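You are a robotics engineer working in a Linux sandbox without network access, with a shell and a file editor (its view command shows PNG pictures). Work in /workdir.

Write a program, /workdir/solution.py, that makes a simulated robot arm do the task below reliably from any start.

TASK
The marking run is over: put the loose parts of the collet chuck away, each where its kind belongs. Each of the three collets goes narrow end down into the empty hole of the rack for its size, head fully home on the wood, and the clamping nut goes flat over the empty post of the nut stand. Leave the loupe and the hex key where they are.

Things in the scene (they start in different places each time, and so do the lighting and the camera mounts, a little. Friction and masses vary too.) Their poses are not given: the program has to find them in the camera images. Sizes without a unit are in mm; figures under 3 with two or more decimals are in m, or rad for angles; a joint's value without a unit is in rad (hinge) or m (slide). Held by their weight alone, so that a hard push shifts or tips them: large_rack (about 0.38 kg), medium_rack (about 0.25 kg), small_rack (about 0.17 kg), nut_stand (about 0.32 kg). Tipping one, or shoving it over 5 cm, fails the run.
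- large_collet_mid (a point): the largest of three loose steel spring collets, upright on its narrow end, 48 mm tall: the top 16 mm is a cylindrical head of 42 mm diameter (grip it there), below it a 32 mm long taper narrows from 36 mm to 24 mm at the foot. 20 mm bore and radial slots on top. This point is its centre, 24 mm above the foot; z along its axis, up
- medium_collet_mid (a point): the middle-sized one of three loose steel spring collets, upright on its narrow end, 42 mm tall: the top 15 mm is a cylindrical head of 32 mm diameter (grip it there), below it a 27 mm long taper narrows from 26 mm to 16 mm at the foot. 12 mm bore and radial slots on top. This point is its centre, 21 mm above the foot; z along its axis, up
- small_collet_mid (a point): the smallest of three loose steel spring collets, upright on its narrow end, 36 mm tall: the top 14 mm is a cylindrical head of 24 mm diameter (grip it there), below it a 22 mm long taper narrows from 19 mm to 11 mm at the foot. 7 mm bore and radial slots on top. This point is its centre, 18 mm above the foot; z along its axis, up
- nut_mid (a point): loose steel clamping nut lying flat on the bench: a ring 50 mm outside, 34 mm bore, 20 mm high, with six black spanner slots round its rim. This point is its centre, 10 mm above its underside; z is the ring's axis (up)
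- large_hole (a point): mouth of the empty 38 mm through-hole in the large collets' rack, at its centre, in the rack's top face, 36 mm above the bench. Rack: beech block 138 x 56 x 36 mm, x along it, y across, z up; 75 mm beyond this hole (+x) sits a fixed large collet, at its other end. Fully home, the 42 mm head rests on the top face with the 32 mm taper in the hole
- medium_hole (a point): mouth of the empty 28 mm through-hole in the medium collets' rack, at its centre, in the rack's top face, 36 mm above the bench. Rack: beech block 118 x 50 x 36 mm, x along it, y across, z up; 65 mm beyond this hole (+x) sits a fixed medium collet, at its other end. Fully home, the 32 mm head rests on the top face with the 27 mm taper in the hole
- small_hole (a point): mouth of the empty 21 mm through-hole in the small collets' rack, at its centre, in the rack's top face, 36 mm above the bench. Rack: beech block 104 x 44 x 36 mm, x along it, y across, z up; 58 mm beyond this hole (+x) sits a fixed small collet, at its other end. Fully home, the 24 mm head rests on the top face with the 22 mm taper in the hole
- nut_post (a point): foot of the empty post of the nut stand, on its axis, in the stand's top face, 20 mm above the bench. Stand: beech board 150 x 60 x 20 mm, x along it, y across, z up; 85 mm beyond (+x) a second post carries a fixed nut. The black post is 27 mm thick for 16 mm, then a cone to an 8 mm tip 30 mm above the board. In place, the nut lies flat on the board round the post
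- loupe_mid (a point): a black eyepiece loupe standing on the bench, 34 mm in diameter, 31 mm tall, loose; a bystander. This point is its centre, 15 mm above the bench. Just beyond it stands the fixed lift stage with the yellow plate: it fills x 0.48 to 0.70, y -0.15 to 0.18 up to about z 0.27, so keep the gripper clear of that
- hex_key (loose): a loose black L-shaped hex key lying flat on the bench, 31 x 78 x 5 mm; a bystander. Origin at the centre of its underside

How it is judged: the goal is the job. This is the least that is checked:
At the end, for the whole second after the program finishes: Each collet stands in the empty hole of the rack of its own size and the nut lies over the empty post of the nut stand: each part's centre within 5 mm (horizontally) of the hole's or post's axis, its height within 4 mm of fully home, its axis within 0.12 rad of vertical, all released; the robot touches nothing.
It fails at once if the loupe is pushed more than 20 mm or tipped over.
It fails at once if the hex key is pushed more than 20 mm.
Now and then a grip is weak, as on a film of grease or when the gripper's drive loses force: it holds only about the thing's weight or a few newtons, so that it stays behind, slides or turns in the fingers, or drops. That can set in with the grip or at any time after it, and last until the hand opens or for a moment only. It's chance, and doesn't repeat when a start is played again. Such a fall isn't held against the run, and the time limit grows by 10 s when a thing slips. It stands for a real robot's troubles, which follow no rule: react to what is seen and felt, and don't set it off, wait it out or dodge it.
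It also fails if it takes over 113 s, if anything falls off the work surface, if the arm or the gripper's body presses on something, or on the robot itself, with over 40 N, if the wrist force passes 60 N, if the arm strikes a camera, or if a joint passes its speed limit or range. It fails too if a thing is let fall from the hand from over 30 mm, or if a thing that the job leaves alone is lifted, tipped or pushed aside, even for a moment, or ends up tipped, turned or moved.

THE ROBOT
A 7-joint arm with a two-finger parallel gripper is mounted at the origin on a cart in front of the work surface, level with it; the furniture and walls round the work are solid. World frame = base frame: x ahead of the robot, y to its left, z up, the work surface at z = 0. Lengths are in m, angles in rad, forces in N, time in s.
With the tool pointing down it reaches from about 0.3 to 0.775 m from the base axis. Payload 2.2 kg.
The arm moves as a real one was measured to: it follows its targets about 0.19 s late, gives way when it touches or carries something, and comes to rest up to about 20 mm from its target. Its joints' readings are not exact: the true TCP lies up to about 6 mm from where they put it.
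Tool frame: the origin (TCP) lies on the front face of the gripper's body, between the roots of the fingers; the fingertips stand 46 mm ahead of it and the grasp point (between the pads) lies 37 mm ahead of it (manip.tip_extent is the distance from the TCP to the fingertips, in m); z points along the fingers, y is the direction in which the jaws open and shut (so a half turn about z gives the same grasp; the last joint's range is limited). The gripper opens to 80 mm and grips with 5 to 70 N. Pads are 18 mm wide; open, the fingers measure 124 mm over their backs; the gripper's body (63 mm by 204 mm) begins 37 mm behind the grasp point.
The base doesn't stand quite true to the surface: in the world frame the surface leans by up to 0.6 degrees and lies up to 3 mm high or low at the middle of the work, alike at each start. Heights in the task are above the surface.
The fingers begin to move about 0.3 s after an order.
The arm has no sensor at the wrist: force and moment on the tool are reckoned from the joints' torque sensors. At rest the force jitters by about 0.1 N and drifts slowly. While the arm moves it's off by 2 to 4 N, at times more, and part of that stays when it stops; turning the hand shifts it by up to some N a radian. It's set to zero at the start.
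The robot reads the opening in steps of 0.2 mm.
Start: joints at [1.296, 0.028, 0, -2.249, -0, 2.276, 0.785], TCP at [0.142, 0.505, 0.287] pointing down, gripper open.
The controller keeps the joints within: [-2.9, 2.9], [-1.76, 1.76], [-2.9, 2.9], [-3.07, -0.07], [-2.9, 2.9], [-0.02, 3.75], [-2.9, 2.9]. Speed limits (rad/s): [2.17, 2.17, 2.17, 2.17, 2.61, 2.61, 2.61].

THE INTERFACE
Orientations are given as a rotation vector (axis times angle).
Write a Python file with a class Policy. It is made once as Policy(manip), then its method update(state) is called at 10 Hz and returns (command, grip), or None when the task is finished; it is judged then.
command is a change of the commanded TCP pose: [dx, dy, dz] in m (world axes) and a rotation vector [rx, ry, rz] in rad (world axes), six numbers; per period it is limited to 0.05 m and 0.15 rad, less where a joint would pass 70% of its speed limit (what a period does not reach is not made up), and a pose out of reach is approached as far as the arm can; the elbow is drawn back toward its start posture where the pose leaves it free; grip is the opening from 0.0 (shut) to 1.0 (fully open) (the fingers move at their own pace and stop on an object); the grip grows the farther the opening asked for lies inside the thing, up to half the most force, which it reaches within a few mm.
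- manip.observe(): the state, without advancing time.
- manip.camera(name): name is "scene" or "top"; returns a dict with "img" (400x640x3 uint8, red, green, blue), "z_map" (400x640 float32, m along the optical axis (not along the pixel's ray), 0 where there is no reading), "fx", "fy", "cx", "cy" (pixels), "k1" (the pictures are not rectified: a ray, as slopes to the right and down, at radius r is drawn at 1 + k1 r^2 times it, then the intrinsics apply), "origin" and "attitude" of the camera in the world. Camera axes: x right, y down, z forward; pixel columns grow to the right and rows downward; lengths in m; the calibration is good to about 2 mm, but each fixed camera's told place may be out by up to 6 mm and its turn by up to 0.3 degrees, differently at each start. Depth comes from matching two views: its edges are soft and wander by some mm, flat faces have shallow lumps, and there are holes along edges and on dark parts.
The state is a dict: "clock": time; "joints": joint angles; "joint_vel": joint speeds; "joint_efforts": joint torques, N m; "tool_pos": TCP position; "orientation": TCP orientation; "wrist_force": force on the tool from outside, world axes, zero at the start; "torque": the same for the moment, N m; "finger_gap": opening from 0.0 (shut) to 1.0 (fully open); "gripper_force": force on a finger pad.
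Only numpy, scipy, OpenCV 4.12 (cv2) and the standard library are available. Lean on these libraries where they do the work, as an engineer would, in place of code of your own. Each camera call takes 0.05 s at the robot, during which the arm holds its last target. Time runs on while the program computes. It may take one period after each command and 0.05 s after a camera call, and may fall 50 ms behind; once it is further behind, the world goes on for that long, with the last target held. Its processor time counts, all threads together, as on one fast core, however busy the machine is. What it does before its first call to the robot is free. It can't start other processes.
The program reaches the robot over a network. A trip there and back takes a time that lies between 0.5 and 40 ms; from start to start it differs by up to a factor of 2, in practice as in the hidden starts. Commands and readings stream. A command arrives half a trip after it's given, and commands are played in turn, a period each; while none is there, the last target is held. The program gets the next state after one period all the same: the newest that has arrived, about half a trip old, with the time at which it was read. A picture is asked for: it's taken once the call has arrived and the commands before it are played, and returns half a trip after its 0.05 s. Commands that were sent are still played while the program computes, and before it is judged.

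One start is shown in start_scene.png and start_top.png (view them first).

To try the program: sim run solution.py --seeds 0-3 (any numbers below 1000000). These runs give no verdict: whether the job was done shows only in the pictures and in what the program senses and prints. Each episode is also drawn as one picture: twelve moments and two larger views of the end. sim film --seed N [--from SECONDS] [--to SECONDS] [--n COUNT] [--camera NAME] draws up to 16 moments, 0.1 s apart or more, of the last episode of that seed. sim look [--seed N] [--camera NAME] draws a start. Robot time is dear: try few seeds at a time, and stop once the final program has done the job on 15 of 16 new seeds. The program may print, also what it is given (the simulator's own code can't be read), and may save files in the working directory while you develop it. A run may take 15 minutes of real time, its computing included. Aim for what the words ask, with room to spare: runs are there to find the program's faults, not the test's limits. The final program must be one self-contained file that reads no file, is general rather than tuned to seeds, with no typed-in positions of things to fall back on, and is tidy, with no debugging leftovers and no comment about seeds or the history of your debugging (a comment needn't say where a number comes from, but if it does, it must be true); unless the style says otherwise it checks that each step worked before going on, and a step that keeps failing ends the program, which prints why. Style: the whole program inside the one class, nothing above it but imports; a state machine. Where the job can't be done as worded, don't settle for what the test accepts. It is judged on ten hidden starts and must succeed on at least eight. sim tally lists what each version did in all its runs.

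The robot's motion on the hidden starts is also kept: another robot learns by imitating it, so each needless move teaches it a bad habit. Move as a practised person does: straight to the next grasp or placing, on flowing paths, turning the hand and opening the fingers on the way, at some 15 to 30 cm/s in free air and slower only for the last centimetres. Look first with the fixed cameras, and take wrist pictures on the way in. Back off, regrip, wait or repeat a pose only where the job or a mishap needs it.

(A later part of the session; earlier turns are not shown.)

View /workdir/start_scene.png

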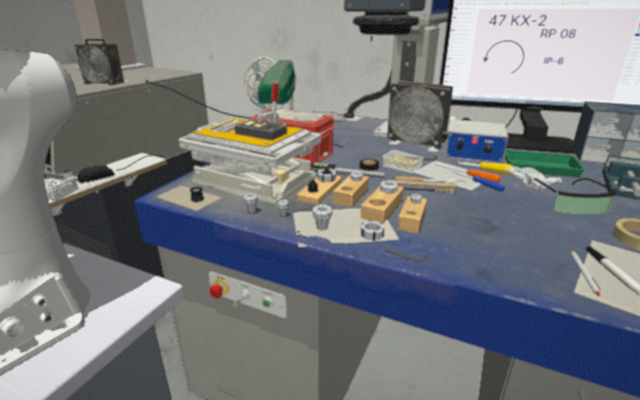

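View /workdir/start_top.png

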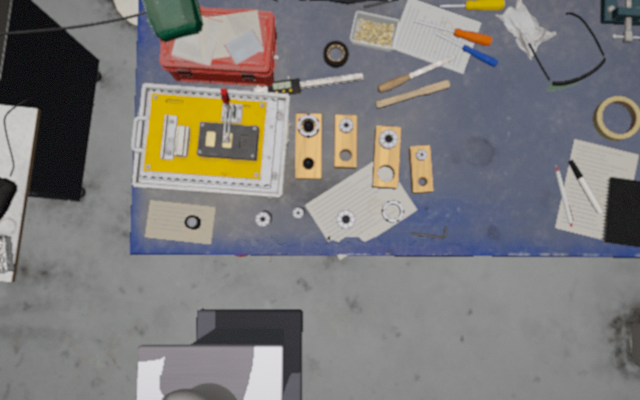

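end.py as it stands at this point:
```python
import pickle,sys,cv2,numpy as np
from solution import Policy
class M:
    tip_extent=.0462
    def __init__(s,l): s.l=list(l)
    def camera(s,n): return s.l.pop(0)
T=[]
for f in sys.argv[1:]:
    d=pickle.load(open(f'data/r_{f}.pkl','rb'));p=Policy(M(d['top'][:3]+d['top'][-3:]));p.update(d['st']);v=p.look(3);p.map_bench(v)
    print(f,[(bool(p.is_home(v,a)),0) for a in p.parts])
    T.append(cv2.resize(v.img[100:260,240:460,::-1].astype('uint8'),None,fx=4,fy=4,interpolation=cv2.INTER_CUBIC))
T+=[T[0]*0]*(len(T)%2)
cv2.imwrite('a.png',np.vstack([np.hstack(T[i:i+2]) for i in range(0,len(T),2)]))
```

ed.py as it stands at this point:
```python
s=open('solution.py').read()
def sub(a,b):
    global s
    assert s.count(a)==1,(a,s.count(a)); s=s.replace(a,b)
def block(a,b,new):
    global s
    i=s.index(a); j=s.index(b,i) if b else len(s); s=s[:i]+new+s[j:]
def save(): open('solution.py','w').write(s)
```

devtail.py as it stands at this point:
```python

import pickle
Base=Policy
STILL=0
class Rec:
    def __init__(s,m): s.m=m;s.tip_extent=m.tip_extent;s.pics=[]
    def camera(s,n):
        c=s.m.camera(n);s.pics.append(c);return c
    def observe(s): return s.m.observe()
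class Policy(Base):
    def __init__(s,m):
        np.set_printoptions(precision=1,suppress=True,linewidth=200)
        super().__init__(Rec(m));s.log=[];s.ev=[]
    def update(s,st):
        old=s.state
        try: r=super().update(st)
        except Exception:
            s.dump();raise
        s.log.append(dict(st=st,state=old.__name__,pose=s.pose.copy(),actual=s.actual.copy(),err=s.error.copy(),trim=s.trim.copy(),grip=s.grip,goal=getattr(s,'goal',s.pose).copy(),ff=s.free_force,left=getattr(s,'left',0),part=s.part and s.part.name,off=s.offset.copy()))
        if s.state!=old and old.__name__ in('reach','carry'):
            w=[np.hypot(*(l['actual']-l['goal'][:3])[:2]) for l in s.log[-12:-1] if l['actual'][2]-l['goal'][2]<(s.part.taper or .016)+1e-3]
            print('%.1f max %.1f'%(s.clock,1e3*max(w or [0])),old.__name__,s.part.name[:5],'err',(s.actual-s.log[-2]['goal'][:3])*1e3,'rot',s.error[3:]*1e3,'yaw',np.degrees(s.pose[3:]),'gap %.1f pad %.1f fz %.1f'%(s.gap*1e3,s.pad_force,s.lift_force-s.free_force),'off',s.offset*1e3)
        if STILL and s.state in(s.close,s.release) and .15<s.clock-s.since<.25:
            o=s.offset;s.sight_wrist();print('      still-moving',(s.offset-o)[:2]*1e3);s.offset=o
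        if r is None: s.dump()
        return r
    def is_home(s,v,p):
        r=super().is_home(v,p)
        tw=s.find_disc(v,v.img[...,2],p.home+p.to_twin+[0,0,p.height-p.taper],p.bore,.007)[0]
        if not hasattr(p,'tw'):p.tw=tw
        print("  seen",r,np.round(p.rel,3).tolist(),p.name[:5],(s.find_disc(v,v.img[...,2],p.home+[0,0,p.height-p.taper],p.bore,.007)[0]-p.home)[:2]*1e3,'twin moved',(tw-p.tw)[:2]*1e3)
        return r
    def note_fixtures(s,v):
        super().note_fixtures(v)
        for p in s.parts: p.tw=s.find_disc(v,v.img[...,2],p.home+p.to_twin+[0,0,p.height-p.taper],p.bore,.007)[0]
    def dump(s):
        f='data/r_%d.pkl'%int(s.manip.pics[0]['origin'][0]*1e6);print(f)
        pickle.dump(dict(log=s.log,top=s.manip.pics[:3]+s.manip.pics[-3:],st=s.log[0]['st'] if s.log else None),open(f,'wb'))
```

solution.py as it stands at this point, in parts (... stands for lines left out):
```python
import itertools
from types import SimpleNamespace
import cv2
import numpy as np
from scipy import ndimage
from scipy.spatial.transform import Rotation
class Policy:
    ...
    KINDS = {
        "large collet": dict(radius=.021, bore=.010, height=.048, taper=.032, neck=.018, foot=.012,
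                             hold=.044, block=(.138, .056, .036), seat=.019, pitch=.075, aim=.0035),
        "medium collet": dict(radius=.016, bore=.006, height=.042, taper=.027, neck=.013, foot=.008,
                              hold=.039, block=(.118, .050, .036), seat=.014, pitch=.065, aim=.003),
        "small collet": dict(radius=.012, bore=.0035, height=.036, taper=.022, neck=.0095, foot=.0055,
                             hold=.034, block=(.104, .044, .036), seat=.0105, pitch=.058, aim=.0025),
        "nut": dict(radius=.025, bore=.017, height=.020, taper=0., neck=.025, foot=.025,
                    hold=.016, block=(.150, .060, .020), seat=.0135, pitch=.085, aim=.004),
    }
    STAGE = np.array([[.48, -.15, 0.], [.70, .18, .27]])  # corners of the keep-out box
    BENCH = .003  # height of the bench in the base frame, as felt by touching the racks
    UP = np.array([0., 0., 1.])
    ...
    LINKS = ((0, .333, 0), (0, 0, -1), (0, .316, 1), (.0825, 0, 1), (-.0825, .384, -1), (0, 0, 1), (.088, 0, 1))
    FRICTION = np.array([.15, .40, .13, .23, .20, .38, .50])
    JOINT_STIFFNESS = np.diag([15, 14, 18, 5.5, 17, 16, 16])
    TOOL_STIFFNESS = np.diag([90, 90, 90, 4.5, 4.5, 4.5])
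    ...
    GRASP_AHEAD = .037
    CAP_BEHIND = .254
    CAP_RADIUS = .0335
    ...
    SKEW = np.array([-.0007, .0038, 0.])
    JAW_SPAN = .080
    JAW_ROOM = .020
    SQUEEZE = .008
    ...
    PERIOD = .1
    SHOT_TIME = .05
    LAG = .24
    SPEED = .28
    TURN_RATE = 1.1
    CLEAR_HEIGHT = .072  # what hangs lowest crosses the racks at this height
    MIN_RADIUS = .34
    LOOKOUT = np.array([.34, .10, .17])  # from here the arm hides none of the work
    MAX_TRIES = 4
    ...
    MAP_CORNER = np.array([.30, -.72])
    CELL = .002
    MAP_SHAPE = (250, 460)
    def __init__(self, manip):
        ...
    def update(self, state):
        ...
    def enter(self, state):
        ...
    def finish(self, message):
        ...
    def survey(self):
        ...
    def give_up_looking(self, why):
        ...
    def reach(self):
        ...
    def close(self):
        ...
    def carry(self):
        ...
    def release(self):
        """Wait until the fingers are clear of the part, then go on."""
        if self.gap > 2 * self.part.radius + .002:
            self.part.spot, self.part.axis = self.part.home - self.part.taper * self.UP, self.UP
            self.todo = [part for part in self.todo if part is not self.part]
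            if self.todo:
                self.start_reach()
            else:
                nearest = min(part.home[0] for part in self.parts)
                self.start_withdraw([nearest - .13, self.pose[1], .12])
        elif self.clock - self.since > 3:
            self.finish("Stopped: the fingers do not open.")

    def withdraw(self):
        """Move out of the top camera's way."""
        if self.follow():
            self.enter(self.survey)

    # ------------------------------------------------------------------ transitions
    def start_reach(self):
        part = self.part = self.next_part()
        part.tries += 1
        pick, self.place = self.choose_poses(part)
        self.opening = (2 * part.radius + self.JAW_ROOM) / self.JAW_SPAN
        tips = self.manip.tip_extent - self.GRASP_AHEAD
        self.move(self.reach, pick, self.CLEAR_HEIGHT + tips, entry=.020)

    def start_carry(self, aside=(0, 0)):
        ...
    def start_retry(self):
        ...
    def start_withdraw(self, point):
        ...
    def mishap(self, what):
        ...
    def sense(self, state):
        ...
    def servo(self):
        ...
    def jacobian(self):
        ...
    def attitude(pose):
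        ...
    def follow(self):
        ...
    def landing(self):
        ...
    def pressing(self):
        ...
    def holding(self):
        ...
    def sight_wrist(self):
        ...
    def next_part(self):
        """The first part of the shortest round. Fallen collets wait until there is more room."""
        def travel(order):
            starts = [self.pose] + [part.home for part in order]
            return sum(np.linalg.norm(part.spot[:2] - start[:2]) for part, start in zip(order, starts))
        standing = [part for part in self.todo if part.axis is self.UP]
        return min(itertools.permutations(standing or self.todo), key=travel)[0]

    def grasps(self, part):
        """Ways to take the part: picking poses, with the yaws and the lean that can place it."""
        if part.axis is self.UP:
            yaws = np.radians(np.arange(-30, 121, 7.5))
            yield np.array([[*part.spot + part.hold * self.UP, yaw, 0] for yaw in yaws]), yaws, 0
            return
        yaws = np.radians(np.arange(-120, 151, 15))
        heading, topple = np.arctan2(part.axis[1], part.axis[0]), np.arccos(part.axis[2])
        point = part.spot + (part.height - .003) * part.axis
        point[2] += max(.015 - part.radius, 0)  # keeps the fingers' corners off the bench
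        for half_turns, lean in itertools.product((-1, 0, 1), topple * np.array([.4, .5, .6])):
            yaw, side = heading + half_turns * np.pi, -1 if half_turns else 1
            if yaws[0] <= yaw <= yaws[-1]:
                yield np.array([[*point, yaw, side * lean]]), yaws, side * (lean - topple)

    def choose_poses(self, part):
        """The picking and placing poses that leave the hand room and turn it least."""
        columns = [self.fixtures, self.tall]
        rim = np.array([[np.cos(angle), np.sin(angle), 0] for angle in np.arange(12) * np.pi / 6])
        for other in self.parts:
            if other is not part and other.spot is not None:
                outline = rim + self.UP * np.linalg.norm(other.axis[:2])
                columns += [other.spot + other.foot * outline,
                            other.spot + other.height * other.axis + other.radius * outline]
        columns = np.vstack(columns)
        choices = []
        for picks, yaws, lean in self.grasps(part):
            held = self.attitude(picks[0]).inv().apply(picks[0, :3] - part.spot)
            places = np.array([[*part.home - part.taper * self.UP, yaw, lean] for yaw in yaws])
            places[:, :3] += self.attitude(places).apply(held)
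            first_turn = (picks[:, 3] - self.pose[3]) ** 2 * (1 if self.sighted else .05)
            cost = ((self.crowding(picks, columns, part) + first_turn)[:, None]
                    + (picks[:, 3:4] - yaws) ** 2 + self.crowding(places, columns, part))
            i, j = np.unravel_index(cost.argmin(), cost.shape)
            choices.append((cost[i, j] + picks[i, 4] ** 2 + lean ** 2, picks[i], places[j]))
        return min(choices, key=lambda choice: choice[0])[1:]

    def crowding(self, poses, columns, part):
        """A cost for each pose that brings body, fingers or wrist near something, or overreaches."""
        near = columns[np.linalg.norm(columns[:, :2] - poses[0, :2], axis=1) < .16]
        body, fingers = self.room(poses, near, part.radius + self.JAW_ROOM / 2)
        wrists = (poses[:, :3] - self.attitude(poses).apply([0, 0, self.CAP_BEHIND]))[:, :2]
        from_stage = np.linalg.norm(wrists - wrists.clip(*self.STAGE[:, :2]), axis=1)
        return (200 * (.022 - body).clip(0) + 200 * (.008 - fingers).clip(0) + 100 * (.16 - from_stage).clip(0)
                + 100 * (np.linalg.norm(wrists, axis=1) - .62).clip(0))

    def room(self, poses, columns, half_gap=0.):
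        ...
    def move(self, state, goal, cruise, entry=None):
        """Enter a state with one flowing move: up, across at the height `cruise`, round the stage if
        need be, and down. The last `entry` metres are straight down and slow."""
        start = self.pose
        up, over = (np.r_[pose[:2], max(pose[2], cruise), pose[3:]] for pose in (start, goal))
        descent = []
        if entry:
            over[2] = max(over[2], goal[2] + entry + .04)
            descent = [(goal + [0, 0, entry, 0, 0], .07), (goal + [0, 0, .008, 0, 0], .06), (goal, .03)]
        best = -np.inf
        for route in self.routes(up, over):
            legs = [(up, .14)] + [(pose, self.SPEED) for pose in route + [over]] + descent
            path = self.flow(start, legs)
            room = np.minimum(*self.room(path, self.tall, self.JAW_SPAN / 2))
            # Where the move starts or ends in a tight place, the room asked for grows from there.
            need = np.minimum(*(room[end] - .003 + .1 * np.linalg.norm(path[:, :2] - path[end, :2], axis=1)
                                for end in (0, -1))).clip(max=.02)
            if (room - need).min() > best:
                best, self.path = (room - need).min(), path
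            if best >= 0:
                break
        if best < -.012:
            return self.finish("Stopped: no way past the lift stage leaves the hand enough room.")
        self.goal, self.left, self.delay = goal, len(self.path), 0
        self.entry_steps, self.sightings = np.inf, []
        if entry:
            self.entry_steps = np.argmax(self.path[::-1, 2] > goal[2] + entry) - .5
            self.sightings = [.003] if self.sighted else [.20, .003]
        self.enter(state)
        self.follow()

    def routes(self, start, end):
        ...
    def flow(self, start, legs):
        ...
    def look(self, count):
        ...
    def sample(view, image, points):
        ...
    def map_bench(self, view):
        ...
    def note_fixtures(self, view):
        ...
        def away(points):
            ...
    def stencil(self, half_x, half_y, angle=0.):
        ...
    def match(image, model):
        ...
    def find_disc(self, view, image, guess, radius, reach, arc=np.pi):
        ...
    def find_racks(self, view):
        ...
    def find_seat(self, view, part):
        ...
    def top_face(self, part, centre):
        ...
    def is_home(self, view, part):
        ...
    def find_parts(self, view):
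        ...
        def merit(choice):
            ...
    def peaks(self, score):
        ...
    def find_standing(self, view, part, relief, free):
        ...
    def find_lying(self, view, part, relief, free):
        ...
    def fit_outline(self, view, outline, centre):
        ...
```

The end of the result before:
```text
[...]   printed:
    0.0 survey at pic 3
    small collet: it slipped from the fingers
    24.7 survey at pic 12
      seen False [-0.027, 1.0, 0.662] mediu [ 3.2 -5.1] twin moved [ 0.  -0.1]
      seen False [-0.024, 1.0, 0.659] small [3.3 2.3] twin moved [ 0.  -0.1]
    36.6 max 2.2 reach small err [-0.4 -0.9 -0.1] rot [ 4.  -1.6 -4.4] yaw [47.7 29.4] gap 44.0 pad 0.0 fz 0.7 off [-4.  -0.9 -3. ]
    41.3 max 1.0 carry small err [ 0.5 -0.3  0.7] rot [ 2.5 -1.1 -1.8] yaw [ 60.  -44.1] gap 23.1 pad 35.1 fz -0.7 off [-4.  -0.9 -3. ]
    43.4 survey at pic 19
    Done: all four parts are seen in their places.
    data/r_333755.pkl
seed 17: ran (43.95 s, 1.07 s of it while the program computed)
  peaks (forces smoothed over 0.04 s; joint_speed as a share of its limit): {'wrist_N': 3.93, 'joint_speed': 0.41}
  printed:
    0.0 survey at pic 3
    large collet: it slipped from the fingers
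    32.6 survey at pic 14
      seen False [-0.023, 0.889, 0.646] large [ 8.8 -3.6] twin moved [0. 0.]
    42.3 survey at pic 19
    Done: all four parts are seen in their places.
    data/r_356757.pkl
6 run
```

```bash
cd /workdir; python3 end.py 340894 339608; sim film --seed 12 --from 41.9 --to 42.6 --n 2; python3 - <<'E'
import pickle,numpy as np
from solution import Policy
np.set_printoptions(precision=3,suppress=True)
st=pickle.load(open('data/s0.pkl','rb'))['st']
class M:
    tip_extent=.0462
    def camera(s,n): return s.l.pop(0)
for f,i in(('340894',2),('339608',1),('339608',2),('333755',1)):
    d=pickle.load(open(f'data/sv_{f}.pkl','rb'));m=M();p=Policy(m);m.l=list(d[0]);p.update(st)
    m.l=list(d[i]);v=p.look(3);p.map_bench(v);p.todo=[a for a in p.parts if not p.is_home(v,a)];p.find_parts(v);a=[a for a in p.todo if a.axis[2]<1][0];print(f,a.spot,a.axis)
    for k,_,_ in p.grasps(a): print(k,np.ravel(p.room(k,p.fixtures,a.radius+.01)),np.ravel(p.room(k,p.tall,a.radius+.01)))
E
```

View /workdir/a.png

```text
340894 [(True, 0), (False, 0), (True, 0), (True, 0)]
339608 [(True, 0), (True, 0), (True, 0), (True, 0)]
picture: /workdir/pics/part_1_12.png
340894 [ 0.475 -0.259  0.008] [0.734 0.616 0.284]
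[[ 0.504 -0.235  0.019  0.698  0.513]] [-0.026 -0.   ] [-0.029  0.032]
[[ 0.504 -0.235  0.019  0.698  0.641]] [-0.026 -0.   ] [-0.031  0.029]
[[ 0.504 -0.235  0.019  0.698  0.77 ]] [-0.032  0.   ] [-0.031  0.027]
339608 [ 0.461 -0.305  0.005] [ 0.866 -0.412  0.283]
[[ 0.489 -0.319  0.018 -0.444  0.513]] [0.002 0.009] [0.065 0.119]
[[ 0.489 -0.319  0.018 -0.444  0.642]] [-0.002  0.006] [0.068 0.119]
[[ 0.489 -0.319  0.018 -0.444  0.77 ]] [-0.005  0.002] [0.07  0.119]
339608 [ 0.461 -0.305  0.005] [ 0.866 -0.412  0.283]
[[ 0.489 -0.319  0.018 -0.444  0.513]] [0.002 0.009] [0.065 0.119]
[[ 0.489 -0.319  0.018 -0.444  0.642]] [-0.002  0.006] [0.068 0.119]
[[ 0.489 -0.319  0.018 -0.444  0.77 ]] [-0.005  0.002] [0.07  0.119]
333755 [ 0.461 -0.35   0.005] [0.645 0.709 0.283]
[[ 0.482 -0.327  0.018  0.833  0.513]] [-0.    -0.002] [0.046 0.118]
[[ 0.482 -0.327  0.018  0.833  0.642]] [-0.006 -0.002] [0.036 0.115]
[[ 0.482 -0.327  0.018  0.833  0.77 ]] [-0.012 -0.002] [0.028 0.113]
```

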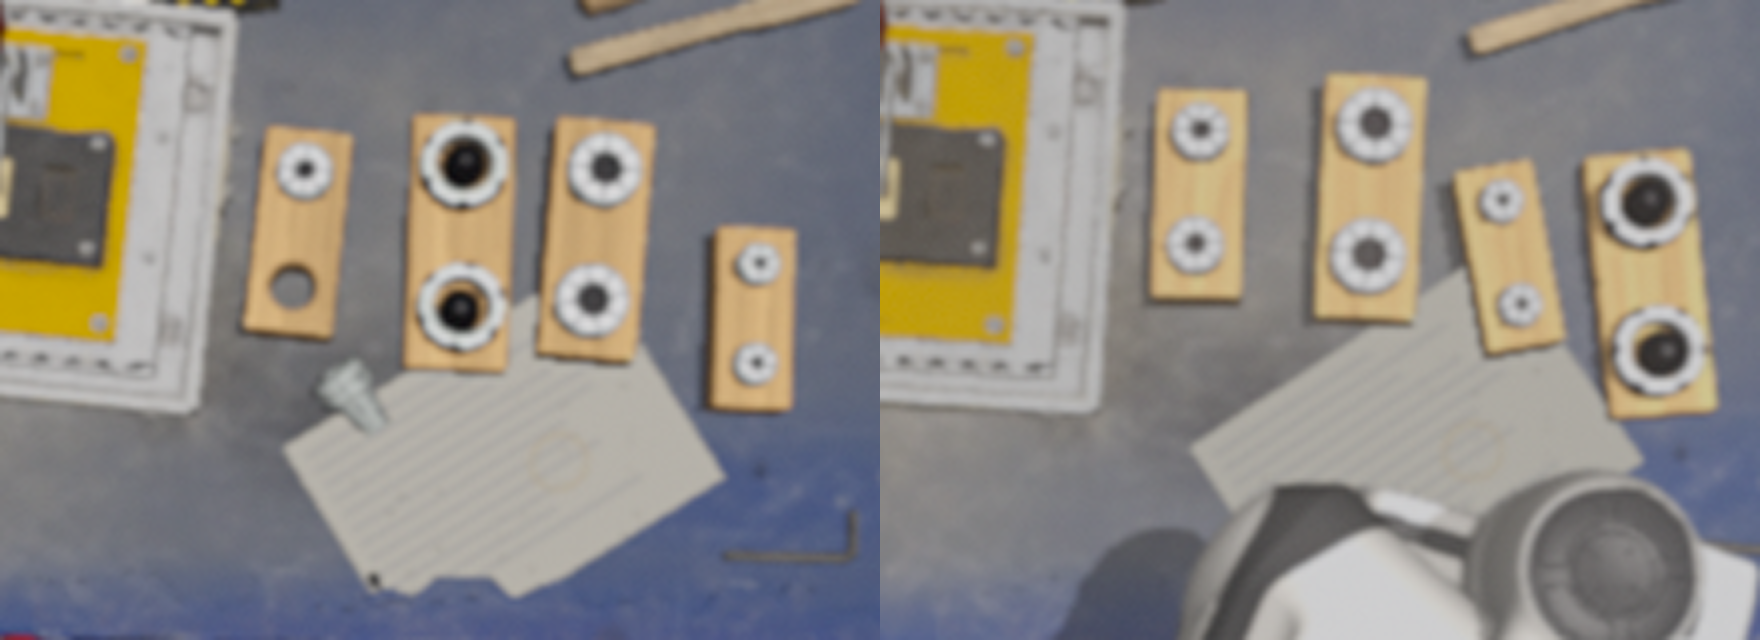

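```bash
cd /workdir; python3 - <<'E'
from ed import *
import ed,re
block("    def grasps","    def choose_poses",'''    def grasps(self, part):
        """Ways to move the part: picking poses, the placing poses that go with them, and whether
        those only park it in the open, for a fallen collet that a leaning hand can't get at."""
        def seated(pick, yaws, lean):
            places = np.array([[*part.home - part.taper * self.UP, yaw, lean] for yaw in yaws])
            places[:, :3] += (self.attitude(places) * self.attitude(pick).inv()).apply(pick[:3] - part.spot)
            return places

        if part.axis is self.UP:
            yaws = np.radians(np.arange(-30, 121, 7.5))
            picks = np.array([[*part.spot + part.hold * self.UP, yaw, 0] for yaw in yaws])
            yield picks, seated(picks[0], yaws, 0), False
            return
        yaws = np.radians(np.arange(-120, 151, 15))
        heading, topple = np.arctan2(part.axis[1], part.axis[0]), np.arccos(part.axis[2])
        point = part.spot + (part.height - .003) * part.axis
        point[2] += max(.015 - part.radius, 0)  # keeps the fingers' corners off the bench
        for yaw, side in ((heading, 1), (heading - np.pi, -1), (heading + np.pi, -1)):
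            if not yaws[0] <= yaw <= yaws[-1]:
                continue
            for lean in topple * np.array([.4, .5, .6]):
                pick = np.r_[point, yaw, side * lean]
                yield pick[None], seated(pick, yaws, side * (lean - topple)), False
            height = point[2] - part.spot[2] + part.foot
            for lean in (0, -side * .4):
                places = [[*self.clearing, height, sideways, lean] for sideways in (-np.pi / 2, np.pi / 2)]
                yield np.r_[point, yaw, lean][None], np.array(places), True

''')
block("        for picks, yaws, lean in self.grasps","            first_turn","        for picks, places, parking in self.grasps(part):\n")
sub("- yaws) ** 2 + self.crowding","- places[:, 3]) ** 2 + self.crowding")
sub("            choices.append((cost[i, j] + picks[i, 4] ** 2 + lean ** 2, picks[i], places[j]))","            total = cost[i, j] + picks[i, 4] ** 2 + places[j, 4] ** 2 + 6 * parking\n            choices.append((total, picks[i], places[j], parking))")
sub("The picking and placing poses that leave the hand room and turn it least.","The pick, place and parking flag that leave the hand most room and turn it least.")
sub("pick, self.place = self","pick, self.place, self.parking = self")
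block("        return (200 * (.022","    def room",'''        overreach = np.linalg.norm(wrists, axis=1) - .62
        return (10 * (body < .006) + 200 * (.022 - body).clip(0) + 200 * (.008 - fingers).clip(0)
                + 100 * (poses[:, 4] != 0) * ((.16 - from_stage).clip(0) + overreach.clip(0)))

''')
block("        if self.gap > 2 * self.part.radius + .002:","    def withdraw",'''        if self.gap < 2 * self.part.radius + .002:
            if self.clock - self.since > 3:
                self.finish("Stopped: the fingers do not open.")
        elif self.parking:
            self.start_withdraw(self.LOOKOUT)
        else:
            self.part.spot, self.part.axis = self.part.home - self.part.taper * self.UP, self.UP
            self.todo = [part for part in self.todo if part is not self.part]
            if self.todo:
                self.start_reach()
            else:
                nearest = min(part.home[0] for part in self.parts)
                self.start_withdraw([nearest - .13, self.pose[1], .12])

''')
sub('''            self.sightings = [.003] if self.sighted else [.20, .003]
''','''        if entry and goal[4] == 0:  # the cap is only sighted when it is level
            self.sightings = [.003] if self.sighted else [.20, .003]
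''')
ed.s=re.sub(r"\n +(part\.score|part\.rel|part\.cands|self\.finds) = [^\n]*","",ed.s)
save()
E
sed -i 's/np.round(p.rel,3).tolist(),//' devtail.py
cat solution.py devtail.py droptail.py > drop.py; for s in 12 15-16; do sim run drop.py --seeds $s | grep -v 'seen False\|drawn' | grep -v 'yaw \[.* 0\. *\] gap.* pad \(35\|0.0\)'; done; cat solution.py
```

```text
seed 12: stopped at 35.04 s: the program stopped with an error, or used up its computing time (35.04 s, 1.83 s of it while the program computed)
  peaks (forces smoothed over 0.04 s; joint_speed as a share of its limit): {'wrist_N': 4.24, 'joint_speed': 0.41}
  printed:
    Traceback (most recent call last):
      File "/workdir/drop.py", line 749, in update
        r=super().update(st)
      File "/workdir/drop.py", line 720, in update
        try: r=super().update(st)
               ~~~~~~~~~~~~~~^^^^
      File "/workdir/drop.py", line 93, in update
        self.state()
        ~~~~~~~~~~^^
      File "/workdir/drop.py", line 179, in release
        self.start_reach()
        ~~~~~~~~~~~~~~~~^^
      File "/workdir/drop.py", line 194, in start_reach
        pick, self.place, self.parking = self.choose_poses(part)
                                         ~~~~~~~~~~~~~~~~~^^^^^^
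      File "/workdir/drop.py", line 379, in choose_poses
        for picks, places, parking in self.grasps(part):
                                      ~~~~~~~~~~~^^^^^^
      File "/workdir/drop.py", line 365, in grasps
        places = [[*self.clearing, height, sideways, lean] for sideways in (-np.pi / 2, np.pi / 2)]
                    ^^^^^^^^^^^^^
    AttributeError: 'Policy' object has no attribute 'clearing'. Did you mean: 'reading'?
    0.0 survey at pic 3
    medium collet: it slipped from the fingers
    18.1 survey at pic 10
      seen True nut [ 2.  -0.7] twin moved [0. 0.]
    27.3 max 0.7 carry small err [ 0.1 -0.8  1.1] rot [-0.2 -1.1 -0.6] yaw [52.5  0. ] gap 22.9 pad 34.9 fz 0.4 off [-2.2  6.9 -3. ]
    data/r_340894.pkl
1 run
seed 15: stopped at 32.90 s: the program stopped with an error, or used up its computing time (32.9 s, 1.0 s of it while the program computed)
  peaks (forces smoothed over 0.04 s; joint_speed as a share of its limit): {'wrist_N': 3.56, 'joint_speed': 0.5}
  printed:
    Traceback (most recent call last):
      File "/workdir/drop.py", line 749, in update
        r=super().update(st)
      File "/workdir/drop.py", line 720, in update
        try: r=super().update(st)
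               ~~~~~~~~~~~~~~^^^^
      File "/workdir/drop.py", line 93, in update
        self.state()
        ~~~~~~~~~~^^
      File "/workdir/drop.py", line 179, in release
        self.start_reach()
        ~~~~~~~~~~~~~~~~^^
      File "/workdir/drop.py", line 194, in start_reach
        pick, self.place, self.parking = self.choose_poses(part)
                                         ~~~~~~~~~~~~~~~~~^^^^^^
      File "/workdir/drop.py", line 379, in choose_poses
        for picks, places, parking in self.grasps(part):
                                      ~~~~~~~~~~~^^^^^^
      File "/workdir/drop.py", line 365, in grasps
        places = [[*self.clearing, height, sideways, lean] for sideways in (-np.pi / 2, np.pi / 2)]
                    ^^^^^^^^^^^^^
    AttributeError: 'Policy' object has no attribute 'clearing'. Did you mean: 'reading'?
    0.0 survey at pic 3
    small collet: it slipped from the fingers
    24.4 survey at pic 12
      seen True large [1.5 1.3] twin moved [0.9 0.3]
      seen True mediu [0.4 1.9] twin moved [0.1 0.1]
    data/r_339608.pkl
seed 16: stopped at 33.53 s: the program stopped with an error, or used up its computing time (33.53 s, 1.48 s of it while the program computed)
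  peaks (forces smoothed over 0.04 s; joint_speed as a share of its limit): {'wrist_N': 3.93, 'joint_speed': 0.43}
  printed:
    Traceback (most recent call last):
      File "/workdir/drop.py", line 749, in update
        r=super().update(st)
      File "/workdir/drop.py", line 720, in update
        try: r=super().update(st)
               ~~~~~~~~~~~~~~^^^^
      File "/workdir/drop.py", line 93, in update
        self.state()
        ~~~~~~~~~~^^
      File "/workdir/drop.py", line 179, in release
        self.start_reach()
        ~~~~~~~~~~~~~~~~^^
      File "/workdir/drop.py", line 194, in start_reach
        pick, self.place, self.parking = self.choose_poses(part)
                                         ~~~~~~~~~~~~~~~~~^^^^^^
      File "/workdir/drop.py", line 379, in choose_poses
        for picks, places, parking in self.grasps(part):
                                      ~~~~~~~~~~~^^^^^^
      File "/workdir/drop.py", line 365, in grasps
        places = [[*self.clearing, height, sideways, lean] for sideways in (-np.pi / 2, np.pi / 2)]
                    ^^^^^^^^^^^^^
    AttributeError: 'Policy' object has no attribute 'clearing'. Did you mean: 'reading'?
    0.0 survey at pic 3
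    small collet: it slipped from the fingers
    24.7 survey at pic 12
      seen True large [ 0.5 -0.8] twin moved [ 0.  -1.8]
      seen True nut [ 1.  -1.7] twin moved [0. 0.]
    data/r_333755.pkl
2 run
import itertools
from types import SimpleNamespace

import cv2
import numpy as np
from scipy import ndimage
from scipy.spatial.transform import Rotation


class Policy:
    """Puts three collets and a clamping nut away in their racks.

    The top camera finds the parts and their seats. It also sees the dark cap on the wrist, which
    lies on the tool's axis; that ties the camera's frame to the arm's. Plans are made in the
    camera's frame, as poses: the grasp point's x, y and height above the bench, the hand's yaw,
    and its lean about the jaw axis.

    States: survey -> reach -> close -> carry -> release -> reach ... -> withdraw -> survey.
    A part that is lost leads through withdraw to a new survey; a collet found on its side is
    picked with a leaning hand and turned upright on the way.
    """

    # Parts and their racks. "seat" is the radius of the hole or post, "pitch" the distance to the
    # fixed twin, "hold" the height of the grasp point above the part's underside, "aim" the
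    # sideways error allowed when the last descent starts.
    KINDS = {
        "large collet": dict(radius=.021, bore=.010, height=.048, taper=.032, neck=.018, foot=.012,
                             hold=.044, block=(.138, .056, .036), seat=.019, pitch=.075, aim=.0035),
        "medium collet": dict(radius=.016, bore=.006, height=.042, taper=.027, neck=.013, foot=.008,
                              hold=.039, block=(.118, .050, .036), seat=.014, pitch=.065, aim=.003),
        "small collet": dict(radius=.012, bore=.0035, height=.036, taper=.022, neck=.0095, foot=.0055,
                             hold=.034, block=(.104, .044, .036), seat=.0105, pitch=.058, aim=.0025),
        "nut": dict(radius=.025, bore=.017, height=.020, taper=0., neck=.025, foot=.025,
                    hold=.016, block=(.150, .060, .020), seat=.0135, pitch=.085, aim=.004),
    }
    STAGE = np.array([[.48, -.15, 0.], [.70, .18, .27]])  # corners of the keep-out box
    BENCH = .003  # height of the bench in the base frame, as felt by touching the racks
    UP = np.array([0., 0., 1.])

    # The arm: per joint, its modified Denavit-Hartenberg a, d and alpha (in quarter turns), and the
    # friction torque to make up for; and how stiffly it holds its target.
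    LINKS = ((0, .333, 0), (0, 0, -1), (0, .316, 1), (.0825, 0, 1), (-.0825, .384, -1), (0, 0, 1), (.088, 0, 1))
    FRICTION = np.array([.15, .40, .13, .23, .20, .38, .50])
    JOINT_STIFFNESS = np.diag([15, 14, 18, 5.5, 17, 16, 16])
    TOOL_STIFFNESS = np.diag([90, 90, 90, 4.5, 4.5, 4.5])

    # The hand.
    GRASP_AHEAD = .037
    CAP_BEHIND = .254
    CAP_RADIUS = .0335
    # The wrist's readings are not true: the fingers hang this far outward and to the left of where
    # the cap puts them. Measured from where gripped parts were left standing.
    SKEW = np.array([-.0007, .0038, 0.])
    JAW_SPAN = .080
    JAW_ROOM = .020
    SQUEEZE = .008

    # Motion.
    PERIOD = .1
    SHOT_TIME = .05
    LAG = .24
    SPEED = .28
    TURN_RATE = 1.1
    CLEAR_HEIGHT = .072  # what hangs lowest crosses the racks at this height
    MIN_RADIUS = .34
    LOOKOUT = np.array([.34, .10, .17])  # from here the arm hides none of the work
    MAX_TRIES = 4

    # The map of the bench within reach: its corner, cell size and number of cells.
    MAP_CORNER = np.array([.30, -.72])
    CELL = .002
    MAP_SHAPE = (250, 460)

    def __init__(self, manip):
        cv2.setNumThreads(1)
        self.manip = manip
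        # home: the centre of the seat in the wood's top face; spot: the centre of the part's underside.
        self.parts = [SimpleNamespace(name=name, home=None, spot=None, axis=self.UP, tries=0, **kind)
                      for name, kind in self.KINDS.items()]
        self.todo = []
        self.part = None
        # From the arm's readings to the planning frame, at the cap and at the fingers.
        self.drift = self.offset = -self.BENCH * self.UP
        self.ground = np.zeros(self.MAP_SHAPE, np.float32)  # relief of all but the loose parts
        self.sighted = False
        self.pose = None
        self.grip = 1.
        self.state = self.survey
        self.since = 0.

    def update(self, state):
        self.sense(state)
        self.state()
        if self.state is None:
            return None
        return self.servo(), self.grip

    # ------------------------------------------------------------------ states

    def enter(self, state):
        self.state, self.since = state, self.clock

    def finish(self, message):
        print(message)
        self.state = None

    def survey(self):
        """Look at the bench: see what is home, and find everything that is not."""
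        first = self.part is None
        view = self.look(3)
        self.map_bench(view)
        if first and not self.find_racks(view):
            return self.give_up_looking("the four racks were not all found")
        self.todo = [part for part in self.parts if first or not self.is_home(view, part)]
        if not self.todo:
            return self.finish("Done: all four parts are seen in their places.")
        if not first and np.linalg.norm(self.pose[:3] - self.LOOKOUT) > .01:
            return self.start_withdraw(self.LOOKOUT)
        self.find_parts(view)
        missing = [part.name for part in self.todo if part.spot is None]
        spent = [part.name for part in self.todo if part.tries >= self.MAX_TRIES]
        self.todo = [part for part in self.todo if part.name not in missing + spent]
        if not self.todo or first and missing:
            return self.give_up_looking("; ".join(
                [f"the {name} is not seen anywhere it can be picked" for name in missing]
                + [f"the {name} failed {self.MAX_TRIES} times" for name in spent]))
        for part in self.todo:
            self.find_seat(view, part)
        if first:
            self.note_fixtures(view)
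        self.start_reach()

    def give_up_looking(self, why):
        if self.clock - self.since > 1.5:
            self.finish(f"Stopped: {why}.")

    def reach(self):
        """Bring the open fingers round the part."""
        if self.pressing():
            return self.mishap("the fingers met something on the way down")
        if self.follow() and (np.linalg.norm(self.goal[:3] - self.actual) < .003 or self.clock - self.stepped > .8):
            self.grip = (2 * self.part.radius - self.SQUEEZE) / self.JAW_SPAN
            self.enter(self.close)

    def close(self):
        """Wait until the fingers stand on something of the part's width."""
        if self.holding() and self.pad_force > 0 and abs(self.gap - self.last_gap) < .0005:
            # The jaws centre the part along their own axis only; the rest of the error is carried along.
            error = self.attitude(self.goal).inv().apply(self.actual - self.goal[:3]) * [1, 0, 1]
            self.place[:3] += self.attitude(self.place).apply(error)
            self.misses = 0
            self.start_carry()
        elif self.clock - self.since > 1.5:
            self.mishap("the fingers did not get hold of it")

    def carry(self):
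        """Take the part to its seat and lower it until it is felt to rest."""
        if not self.holding():
            return self.mishap("it slipped from the fingers")
        short = self.actual[2] - self.place[2]
        if self.pressing() or self.follow() and (short < .001 or self.clock - self.stepped > .35):
            if short > .014:
                return self.start_retry()
            self.grip = (2 * self.part.radius + .6 * self.JAW_ROOM) / self.JAW_SPAN
            self.pose[2] = max(self.pose[2], self.actual[2] - .002)
            self.enter(self.release)

    def release(self):
        """Wait until the fingers are clear of the part, then go on."""
        if self.gap < 2 * self.part.radius + .002:
            if self.clock - self.since > 3:
                self.finish("Stopped: the fingers do not open.")
        elif self.parking:
            self.start_withdraw(self.LOOKOUT)
        else:
            self.part.spot, self.part.axis = self.part.home - self.part.taper * self.UP, self.UP
            self.todo = [part for part in self.todo if part is not self.part]
            if self.todo:
                self.start_reach()
            else:
                nearest = min(part.home[0] for part in self.parts)
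                self.start_withdraw([nearest - .13, self.pose[1], .12])

    def withdraw(self):
        """Move out of the top camera's way."""
        if self.follow():
            self.enter(self.survey)

    # ------------------------------------------------------------------ transitions

    def start_reach(self):
        part = self.part = self.next_part()
        part.tries += 1
        pick, self.place, self.parking = self.choose_poses(part)
        self.opening = (2 * part.radius + self.JAW_ROOM) / self.JAW_SPAN
        tips = self.manip.tip_extent - self.GRASP_AHEAD
        self.move(self.reach, pick, self.CLEAR_HEIGHT + tips, entry=.020)

    def start_carry(self, aside=(0, 0)):
        self.opening = self.grip
        entry = (self.part.taper or .022) + .008
        self.move(self.carry, self.place + [*aside, -.001, 0, 0], self.CLEAR_HEIGHT + self.part.hold, entry)

    def start_retry(self):
        """The part stands on the rim of its seat: lift it and come down a little to one side."""
        self.misses += 1
        if self.misses > self.MAX_TRIES:
            return self.finish(f"Stopped: the {self.part.name} keeps missing its seat.")
        print(f"{self.part.name}: it does not go in")
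        self.pose[2] = self.actual[2]
        angle = self.place[3] + np.pi * (0, 1, .5, 1.5)[(self.misses - 1) % 4]
        self.start_carry(.005 * np.array([np.cos(angle), np.sin(angle)]))

    def start_withdraw(self, point):
        self.opening = self.grip
        self.move(self.withdraw, np.r_[point, np.clip(self.pose[3], -1, 2), 0], self.CLEAR_HEIGHT + .015)

    def mishap(self, what):
        print(f"{self.part.name}: {what}")
        self.grip = (2 * self.part.radius + self.JAW_ROOM) / self.JAW_SPAN
        self.start_withdraw(self.LOOKOUT)

    # ------------------------------------------------------------------ sensing and control
< truncated lines 319-557 >
...                                     np.linalg.norm(change[3:]) / self.TURN_RATE, 1e-6))
        window = np.hanning(11)[1:-1]
        ticks = np.arange(-2, times[-1] / self.PERIOD + 4) * self.PERIOD
        path = np.array([np.interp(ticks, times, row) for row in np.transpose(knots)]).T
        path[:, :2] *= np.maximum(self.MIN_RADIUS / np.linalg.norm(path[:, :2], axis=1, keepdims=True), 1)
        return ndimage.convolve1d(path, window / window.sum(), axis=0, mode="nearest")

    # ------------------------------------------------------------------ vision

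    def look(self, count):
        """The mean of some pictures from the top camera."""
        shots = [self.manip.camera("top") for _ in range(count)]
        view = SimpleNamespace(**shots[0])
        view.origin = view.origin - self.BENCH * self.UP
        view.turn = Rotation.from_rotvec(view.attitude).as_matrix()
        view.img = np.mean([shot["img"] for shot in shots], axis=0, dtype=np.float32)
        depths = np.array([shot["z_map"] for shot in shots])
        view.z_map = depths.sum(0) / np.maximum((depths > 0).sum(0), 1)
        return view

    @staticmethod
    def sample(view, image, points):
        """The image's values where the world points are drawn."""
        local = (points - view.origin) @ view.turn
        slope = local[..., :2] / local[..., 2:]
        slope *= 1 + view.k1 * (slope ** 2).sum(-1, keepdims=True)
        pixels = [slope[..., 1] * view.fy + view.cy, slope[..., 0] * view.fx + view.cx]
        return ndimage.map_coordinates(image, pixels, order=1, mode="nearest")

    def map_bench(self, view):
        """Give the view maps of the height above the bench and of wood."""
        rows, cols = view.z_map.shape
        pixels = np.mgrid[:cols, :rows].T.reshape(-1, 1, 2).astype(np.float32)
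        lens = np.array([[view.fx, 0, view.cx], [0, view.fy, view.cy], [0, 0, 1]])
        slopes = cv2.undistortPoints(pixels, lens, np.array([view.k1, 0, 0, 0])).reshape(rows, cols, 2)
        rays = np.dstack([slopes, np.ones((rows, cols))]) @ view.turn.T
        x, y, z = np.moveaxis(view.origin + rays * view.z_map[..., None], -1, 0)
        cells = self.MAP_CORNER + self.CELL * np.moveaxis(np.indices(self.MAP_SHAPE), 0, -1)
        low, high = cells[0, 0], cells[-1, -1]
        valid = (view.z_map > 0) & (x > low[0]) & (x < high[0]) & (y > low[1]) & (y < high[1])

        flat = np.dstack([x, y, np.ones_like(z), z])[valid & (abs(z) < .03)][::7]
        plane = np.array([0, 0, np.median(flat[:, 3])])
        for band in (.010, .006, .005):
            near = flat[abs(flat[:, 3] - flat[:, :3] @ plane) < band]
            plane = np.linalg.lstsq(near[:, :3], near[:, 3], rcond=None)[0]
        height = z - plane[0] * x - plane[1] * y - plane[2]
        height = (cv2.GaussianBlur(height * (valid & (height > -.015)), (0, 0), 1)
                  / cv2.GaussianBlur(valid.astype(float), (0, 0), 1).clip(.2))

        points = np.dstack([cells, np.full(self.MAP_SHAPE, .035)])
        view.height = height
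        view.warmth = (view.img @ np.float32([1, 0, -1.3]) + 30).clip(0)
        view.relief = self.sample(view, height, points).astype(np.float32)
        view.wood = self.sample(view, view.warmth, points)

        view.cells = cells
        view.columns = np.dstack([x, y, height])[::3, ::3][valid[::3, ::3]]

    def note_fixtures(self, view):
        """Remember all that stands on the bench besides the loose parts."""
        def away(points):
            return np.all([np.linalg.norm(points[..., :2] - part.spot[:2], axis=-1) > part.radius + .014
                           for part in self.parts], axis=0)
        self.ground = view.relief * away(view.cells)
        x, y, z = view.columns.T
        self.fixtures = view.columns[(z > .012) & (z < .08) & away(view.columns)]
        (x0, y0, _), (x1, y1, top) = self.STAGE
        walls = [np.linspace([x0, y0, top], end, 30) for end in ([x1, y0, top], [x0, y1, top])]
        self.tall = np.vstack(walls + [view.columns[(z >= .08) & (x < x1) & (y < y0)]])

    def stencil(self, half_x, half_y, angle=0.):
        """A patch of map cells, as coordinates along and across a direction."""
        x, y = np.meshgrid(*(self.CELL * np.arange(-n, n + 1) for n in
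                             (round(half_x / self.CELL), round(half_y / self.CELL))), indexing="ij")
        return x * np.cos(angle) + y * np.sin(angle), y * np.cos(angle) - x * np.sin(angle)

    @staticmethod
    def match(image, model):
        """How much of the model's contrast is found round each cell: 1 for a perfect fit."""
        model = cv2.GaussianBlur(model.astype(np.float32), (0, 0), 2.3)
        window = np.float32(model > .02 * model.max())
        window /= window.sum()
        model -= (model * window).sum()
        spread = cv2.filter2D(image ** 2, -1, window) - cv2.filter2D(image, -1, window) ** 2
        return 2 * cv2.filter2D(image, -1, model * window) / (spread + (model ** 2 * window).sum())

    def find_disc(self, view, image, guess, radius, reach, arc=np.pi):
        """The centre of a level disc, darker than its surround, within reach of the guess, and
        the share of its rim that shows. `arc` limits the rim to either side of its nearest point."""
        toward = view.origin - guess
        angles = np.arctan2(toward[1], toward[0]) + arc * (np.arange(36) - 17.5) / 18
        spokes = np.c_[np.cos(angles), np.sin(angles), np.zeros(36)]
        grid = np.c_[np.mgrid[-1:1:13j, -1:1:13j].reshape(2, -1).T, np.zeros(169)]
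        centre = guess
        for span in (reach, reach / 4, reach / 16):
            trials, width = centre + span * grid, max(.002, span / 6)
            outer, inner = (self.sample(view, image, trials[:, None] + spokes * r)
                            for r in (radius + width, radius - width))
            contrast = (outer - inner) / (outer + inner + 1).mean()
            best = (contrast / np.sqrt(abs(contrast) + .02)).mean(1).argmax()
            centre = trials[best]
        return centre, (contrast[best] > .02).mean()

    def find_racks(self, view):
        """Find each rack by the shape and height of its wooden top; true if all four are there."""
        tops = (view.wood > 50) & (view.relief > .015) & (view.relief < .045)
        wood = (view.wood / np.median(view.wood[tops])).clip(0, 1)
        for part in sorted(self.parts, key=lambda part: -part.block[0]):
            length, width, top = part.block
            fits = []
            for angle in np.radians(np.arange(-20, 21, 4)):
                along, across = self.stencil(length / 2 + .016, width / 2 + .032, angle)
                inside = np.maximum(abs(along) - length / 2, abs(across) - width / 2)
                face = ((inside < 0) & (np.hypot(along + part.pitch / 2, across) > part.seat)
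                        & (np.hypot(along - part.pitch / 2, across) > part.radius))
                rest = (inside < .006) & ~face
                score = cv2.filter2D(wood, -1, np.float32(face / face.sum() - rest / rest.sum()))
                score -= 20 * abs(cv2.filter2D(view.relief, -1, np.float32(face / face.sum())) - .85 * top)
                fits.append((score.max(), np.unravel_index(score.argmax(), score.shape), angle))
            score, cell, angle = max(fits)
            if not score > .35:
                return False
            centre = np.r_[self.MAP_CORNER + self.CELL * np.array(cell), top]
            part.to_twin = part.pitch * np.array([np.cos(angle), np.sin(angle), 0])
            part.home = centre - part.to_twin / 2
            outline = ((float(cell[1]), float(cell[0])), (width / self.CELL, length / self.CELL), -np.degrees(angle))
            cv2.fillConvexPoly(wood, np.int32(cv2.boxPoints(outline).round()), 0)
        return True

    def find_seat(self, view, part):
        """Refine the place of the empty hole or post."""
        rise, arc = (0, 2.1) if part.taper else (.008, np.pi)
        centre, share = self.find_disc(view, view.warmth, part.home + [0, 0, rise], part.seat, .015, arc)
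        if share > .9:
            part.home = centre - [0, 0, rise]

    def top_face(self, part, centre):
        """Points on the ring that an upright part shows from above."""
        along, across = self.stencil(part.radius, part.radius)
        ring = abs(np.hypot(along, across) - (part.bore + part.radius) / 2) < .002
        return centre + np.c_[along[ring], across[ring], np.zeros(ring.sum())]

    def is_home(self, view, part):
        """Whether the part shows its bore over its seat, and stands as high as its fixed twin."""
        top = part.home + (part.height - part.taper) * self.UP
        centre, share = self.find_disc(view, view.img[..., 2], top, part.bore, .008)
        fixed, _ = self.find_disc(view, view.img[..., 2], top + part.to_twin, part.bore, .008)
        own, twin = (self.sample(view, view.height, self.top_face(part, point)).mean() for point in (centre, fixed))
        wooden = self.sample(view, view.warmth, self.top_face(part, centre)) > 50
        return share > .9 and abs(own - twin) < .010 and wooden.mean() < .3

    def find_parts(self, view):
        """Set the spot and axis of each part still to do; its spot is None if it is not seen."""
        relief = (view.relief - self.ground).clip(-.004)
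        free = ndimage.maximum_filter(view.relief, 9) < .09
        for part in self.parts:
            waiting = any(part is other for other in self.todo)
            for point in [part.home + part.to_twin] + [part.home] * (not waiting):
                free &= np.linalg.norm(view.cells - point[:2], axis=-1) > part.radius + .005
        options = []
        for part in self.todo:
            found = list(self.find_standing(view, part, relief, free))
            if part.taper and self.part:
                found += self.find_lying(view, part, relief, free)
            options.append(found + [(0, None, self.UP)])

        def merit(choice):
            bodies = [((spot + .6 * part.height * axis)[:2], part.radius)
                      for part, (_, spot, axis) in zip(self.todo, choice) if spot is not None]
            apart = all(np.hypot(*a - b) > .8 * (r + s) for (a, r), (b, s) in itertools.combinations(bodies, 2))
            return apart * sum(score ** 3 for score, _, _ in choice)
        for part, (_, spot, axis) in zip(self.todo, max(itertools.product(*options), key=merit)):
            part.spot, part.axis = spot, axis

    def peaks(self, score):
        """The best few matches: their scores, and the points of bench or rack beneath them."""
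        levels = np.array([0] + [part.block[2] for part in self.parts])
        for _ in range(4):
            cell = np.unravel_index(score.argmax(), score.shape)
            if score[cell] < .4:
                return
            level = levels[abs(.85 * levels - self.ground[cell]).argmin()] * (self.ground[cell] > .013)
            yield float(score[cell]), np.r_[self.MAP_CORNER + self.CELL * np.array(cell), level]
            cv2.circle(score, (int(cell[1]), int(cell[0])), 10, 0, -1)

    def find_standing(self, view, part, relief, free):
        """Score, spot and axis of each bump that has the upright part's shape, bore and sheen."""
        reach = part.radius + .012
        apart = np.hypot(*self.stencil(reach, reach))
        solid = (apart < part.radius) & (apart >= (0 if part.taper else part.bore))
        blue = view.img[..., 2]
        bench = np.median(self.sample(view, blue, view.columns[abs(view.columns[:, 2]) < .005]))
        for score, base in self.peaks(self.match(relief, .92 * part.height * solid) * free):
            centre, share = self.find_disc(view, blue, base + part.height * self.UP, part.bore, .007)
            sheen = np.percentile(self.sample(view, blue, self.top_face(part, centre)), 25)
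            bore = self.sample(view, blue, centre[None])[0]
            if share > .9 and sheen > 1.15 * bench and (not part.taper or bore < .8 * sheen):
                yield score, centre - part.height * self.UP, self.UP

    def find_lying(self, view, part, relief, free):
        """Score, spot and axis of each bump that has the shape of the collet on its side."""
        tilt = np.arctan2(part.radius - part.foot, part.taper)
        middle = .6 * part.height
        stations = np.array([0, part.taper, part.taper + 1e-4, part.height]) - middle
        radii = np.array([part.foot, part.neck, part.radius, part.radius])
        rise = part.foot * np.cos(tilt) + middle * np.sin(tilt)
        scores = []
        for angle in np.radians(np.arange(0, 360, 30)):
            along, across = self.stencil(middle + .008, middle + .008, angle)
            girth = np.interp(along, stations, radii, left=0, right=0) ** 2 - across ** 2
            model = (girth > 0) * (rise + along * np.tan(tilt) + np.sqrt(girth.clip(0)))
            scores.append(self.match(relief, .92 * model))

        # The outline from above, as complex numbers along and across the axis.
        side = stations * np.cos(tilt) + 1j * radii
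        bulge = part.radius * np.sin(tilt)
        side = np.r_[side[0].real - part.foot * np.sin(tilt), side,
                     side[-1].real + .7 * (bulge + 1j * part.radius), side[-1].real + bulge]
        lengths = np.r_[0, np.cumsum(abs(np.diff(side)))]
        side = np.interp(np.linspace(0, lengths[-1], 21), lengths, side)
        outline = np.r_[side, side[-2::-1].conj()]
        for score, base in self.peaks(np.max(scores, axis=0) * free):
            if score > .8 and self.sample(view, view.warmth, base[None] + rise * self.UP)[0] < 50:
                centre, heading = self.fit_outline(view, outline, base + rise * self.UP)
                axis = np.r_[np.cos(tilt) * np.array([np.cos(heading), np.sin(heading)]), np.sin(tilt)]
                yield score - .1, centre - middle * axis, axis  # a part that shows its bore ranks first

    def fit_outline(self, view, outline, centre):
        """The place and heading near `centre` at which the colour changes all along the outline."""
        points, normals = (outline[1:] + outline[:-1]) / 2, 1j * np.diff(outline) / abs(np.diff(outline))
        grid = np.c_[np.mgrid[-1:1:9j, -1:1:9j].reshape(2, -1).T, np.zeros(81)]
        heading = 0.
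        for span, turns in ((.007, np.linspace(-np.pi, np.pi, 37)[1:]), (.002, np.linspace(-.16, .16, 9))):
            trials, headings = centre + span * grid, heading + turns
            sides = np.exp(1j * headings)[:, None] * (points + [[[.002]], [[-.002]]] * normals)
            probes = np.stack([sides.real, sides.imag, 0 * sides.real], -1)[:, None] + trials[:, None, None]
            outer, inner = np.log(1 + np.stack([self.sample(view, view.img[..., i], probes) for i in range(3)], -1))
            contrast = abs((outer - inner).mean(-1)) + 5 * (outer - inner).std(-1)
            score = np.sqrt(contrast.clip(0, .4)).mean(-1)
            i, j = np.unravel_index(score.argmax(), score.shape)
            centre, heading = trials[i], headings[j]
        return centre, heading
```

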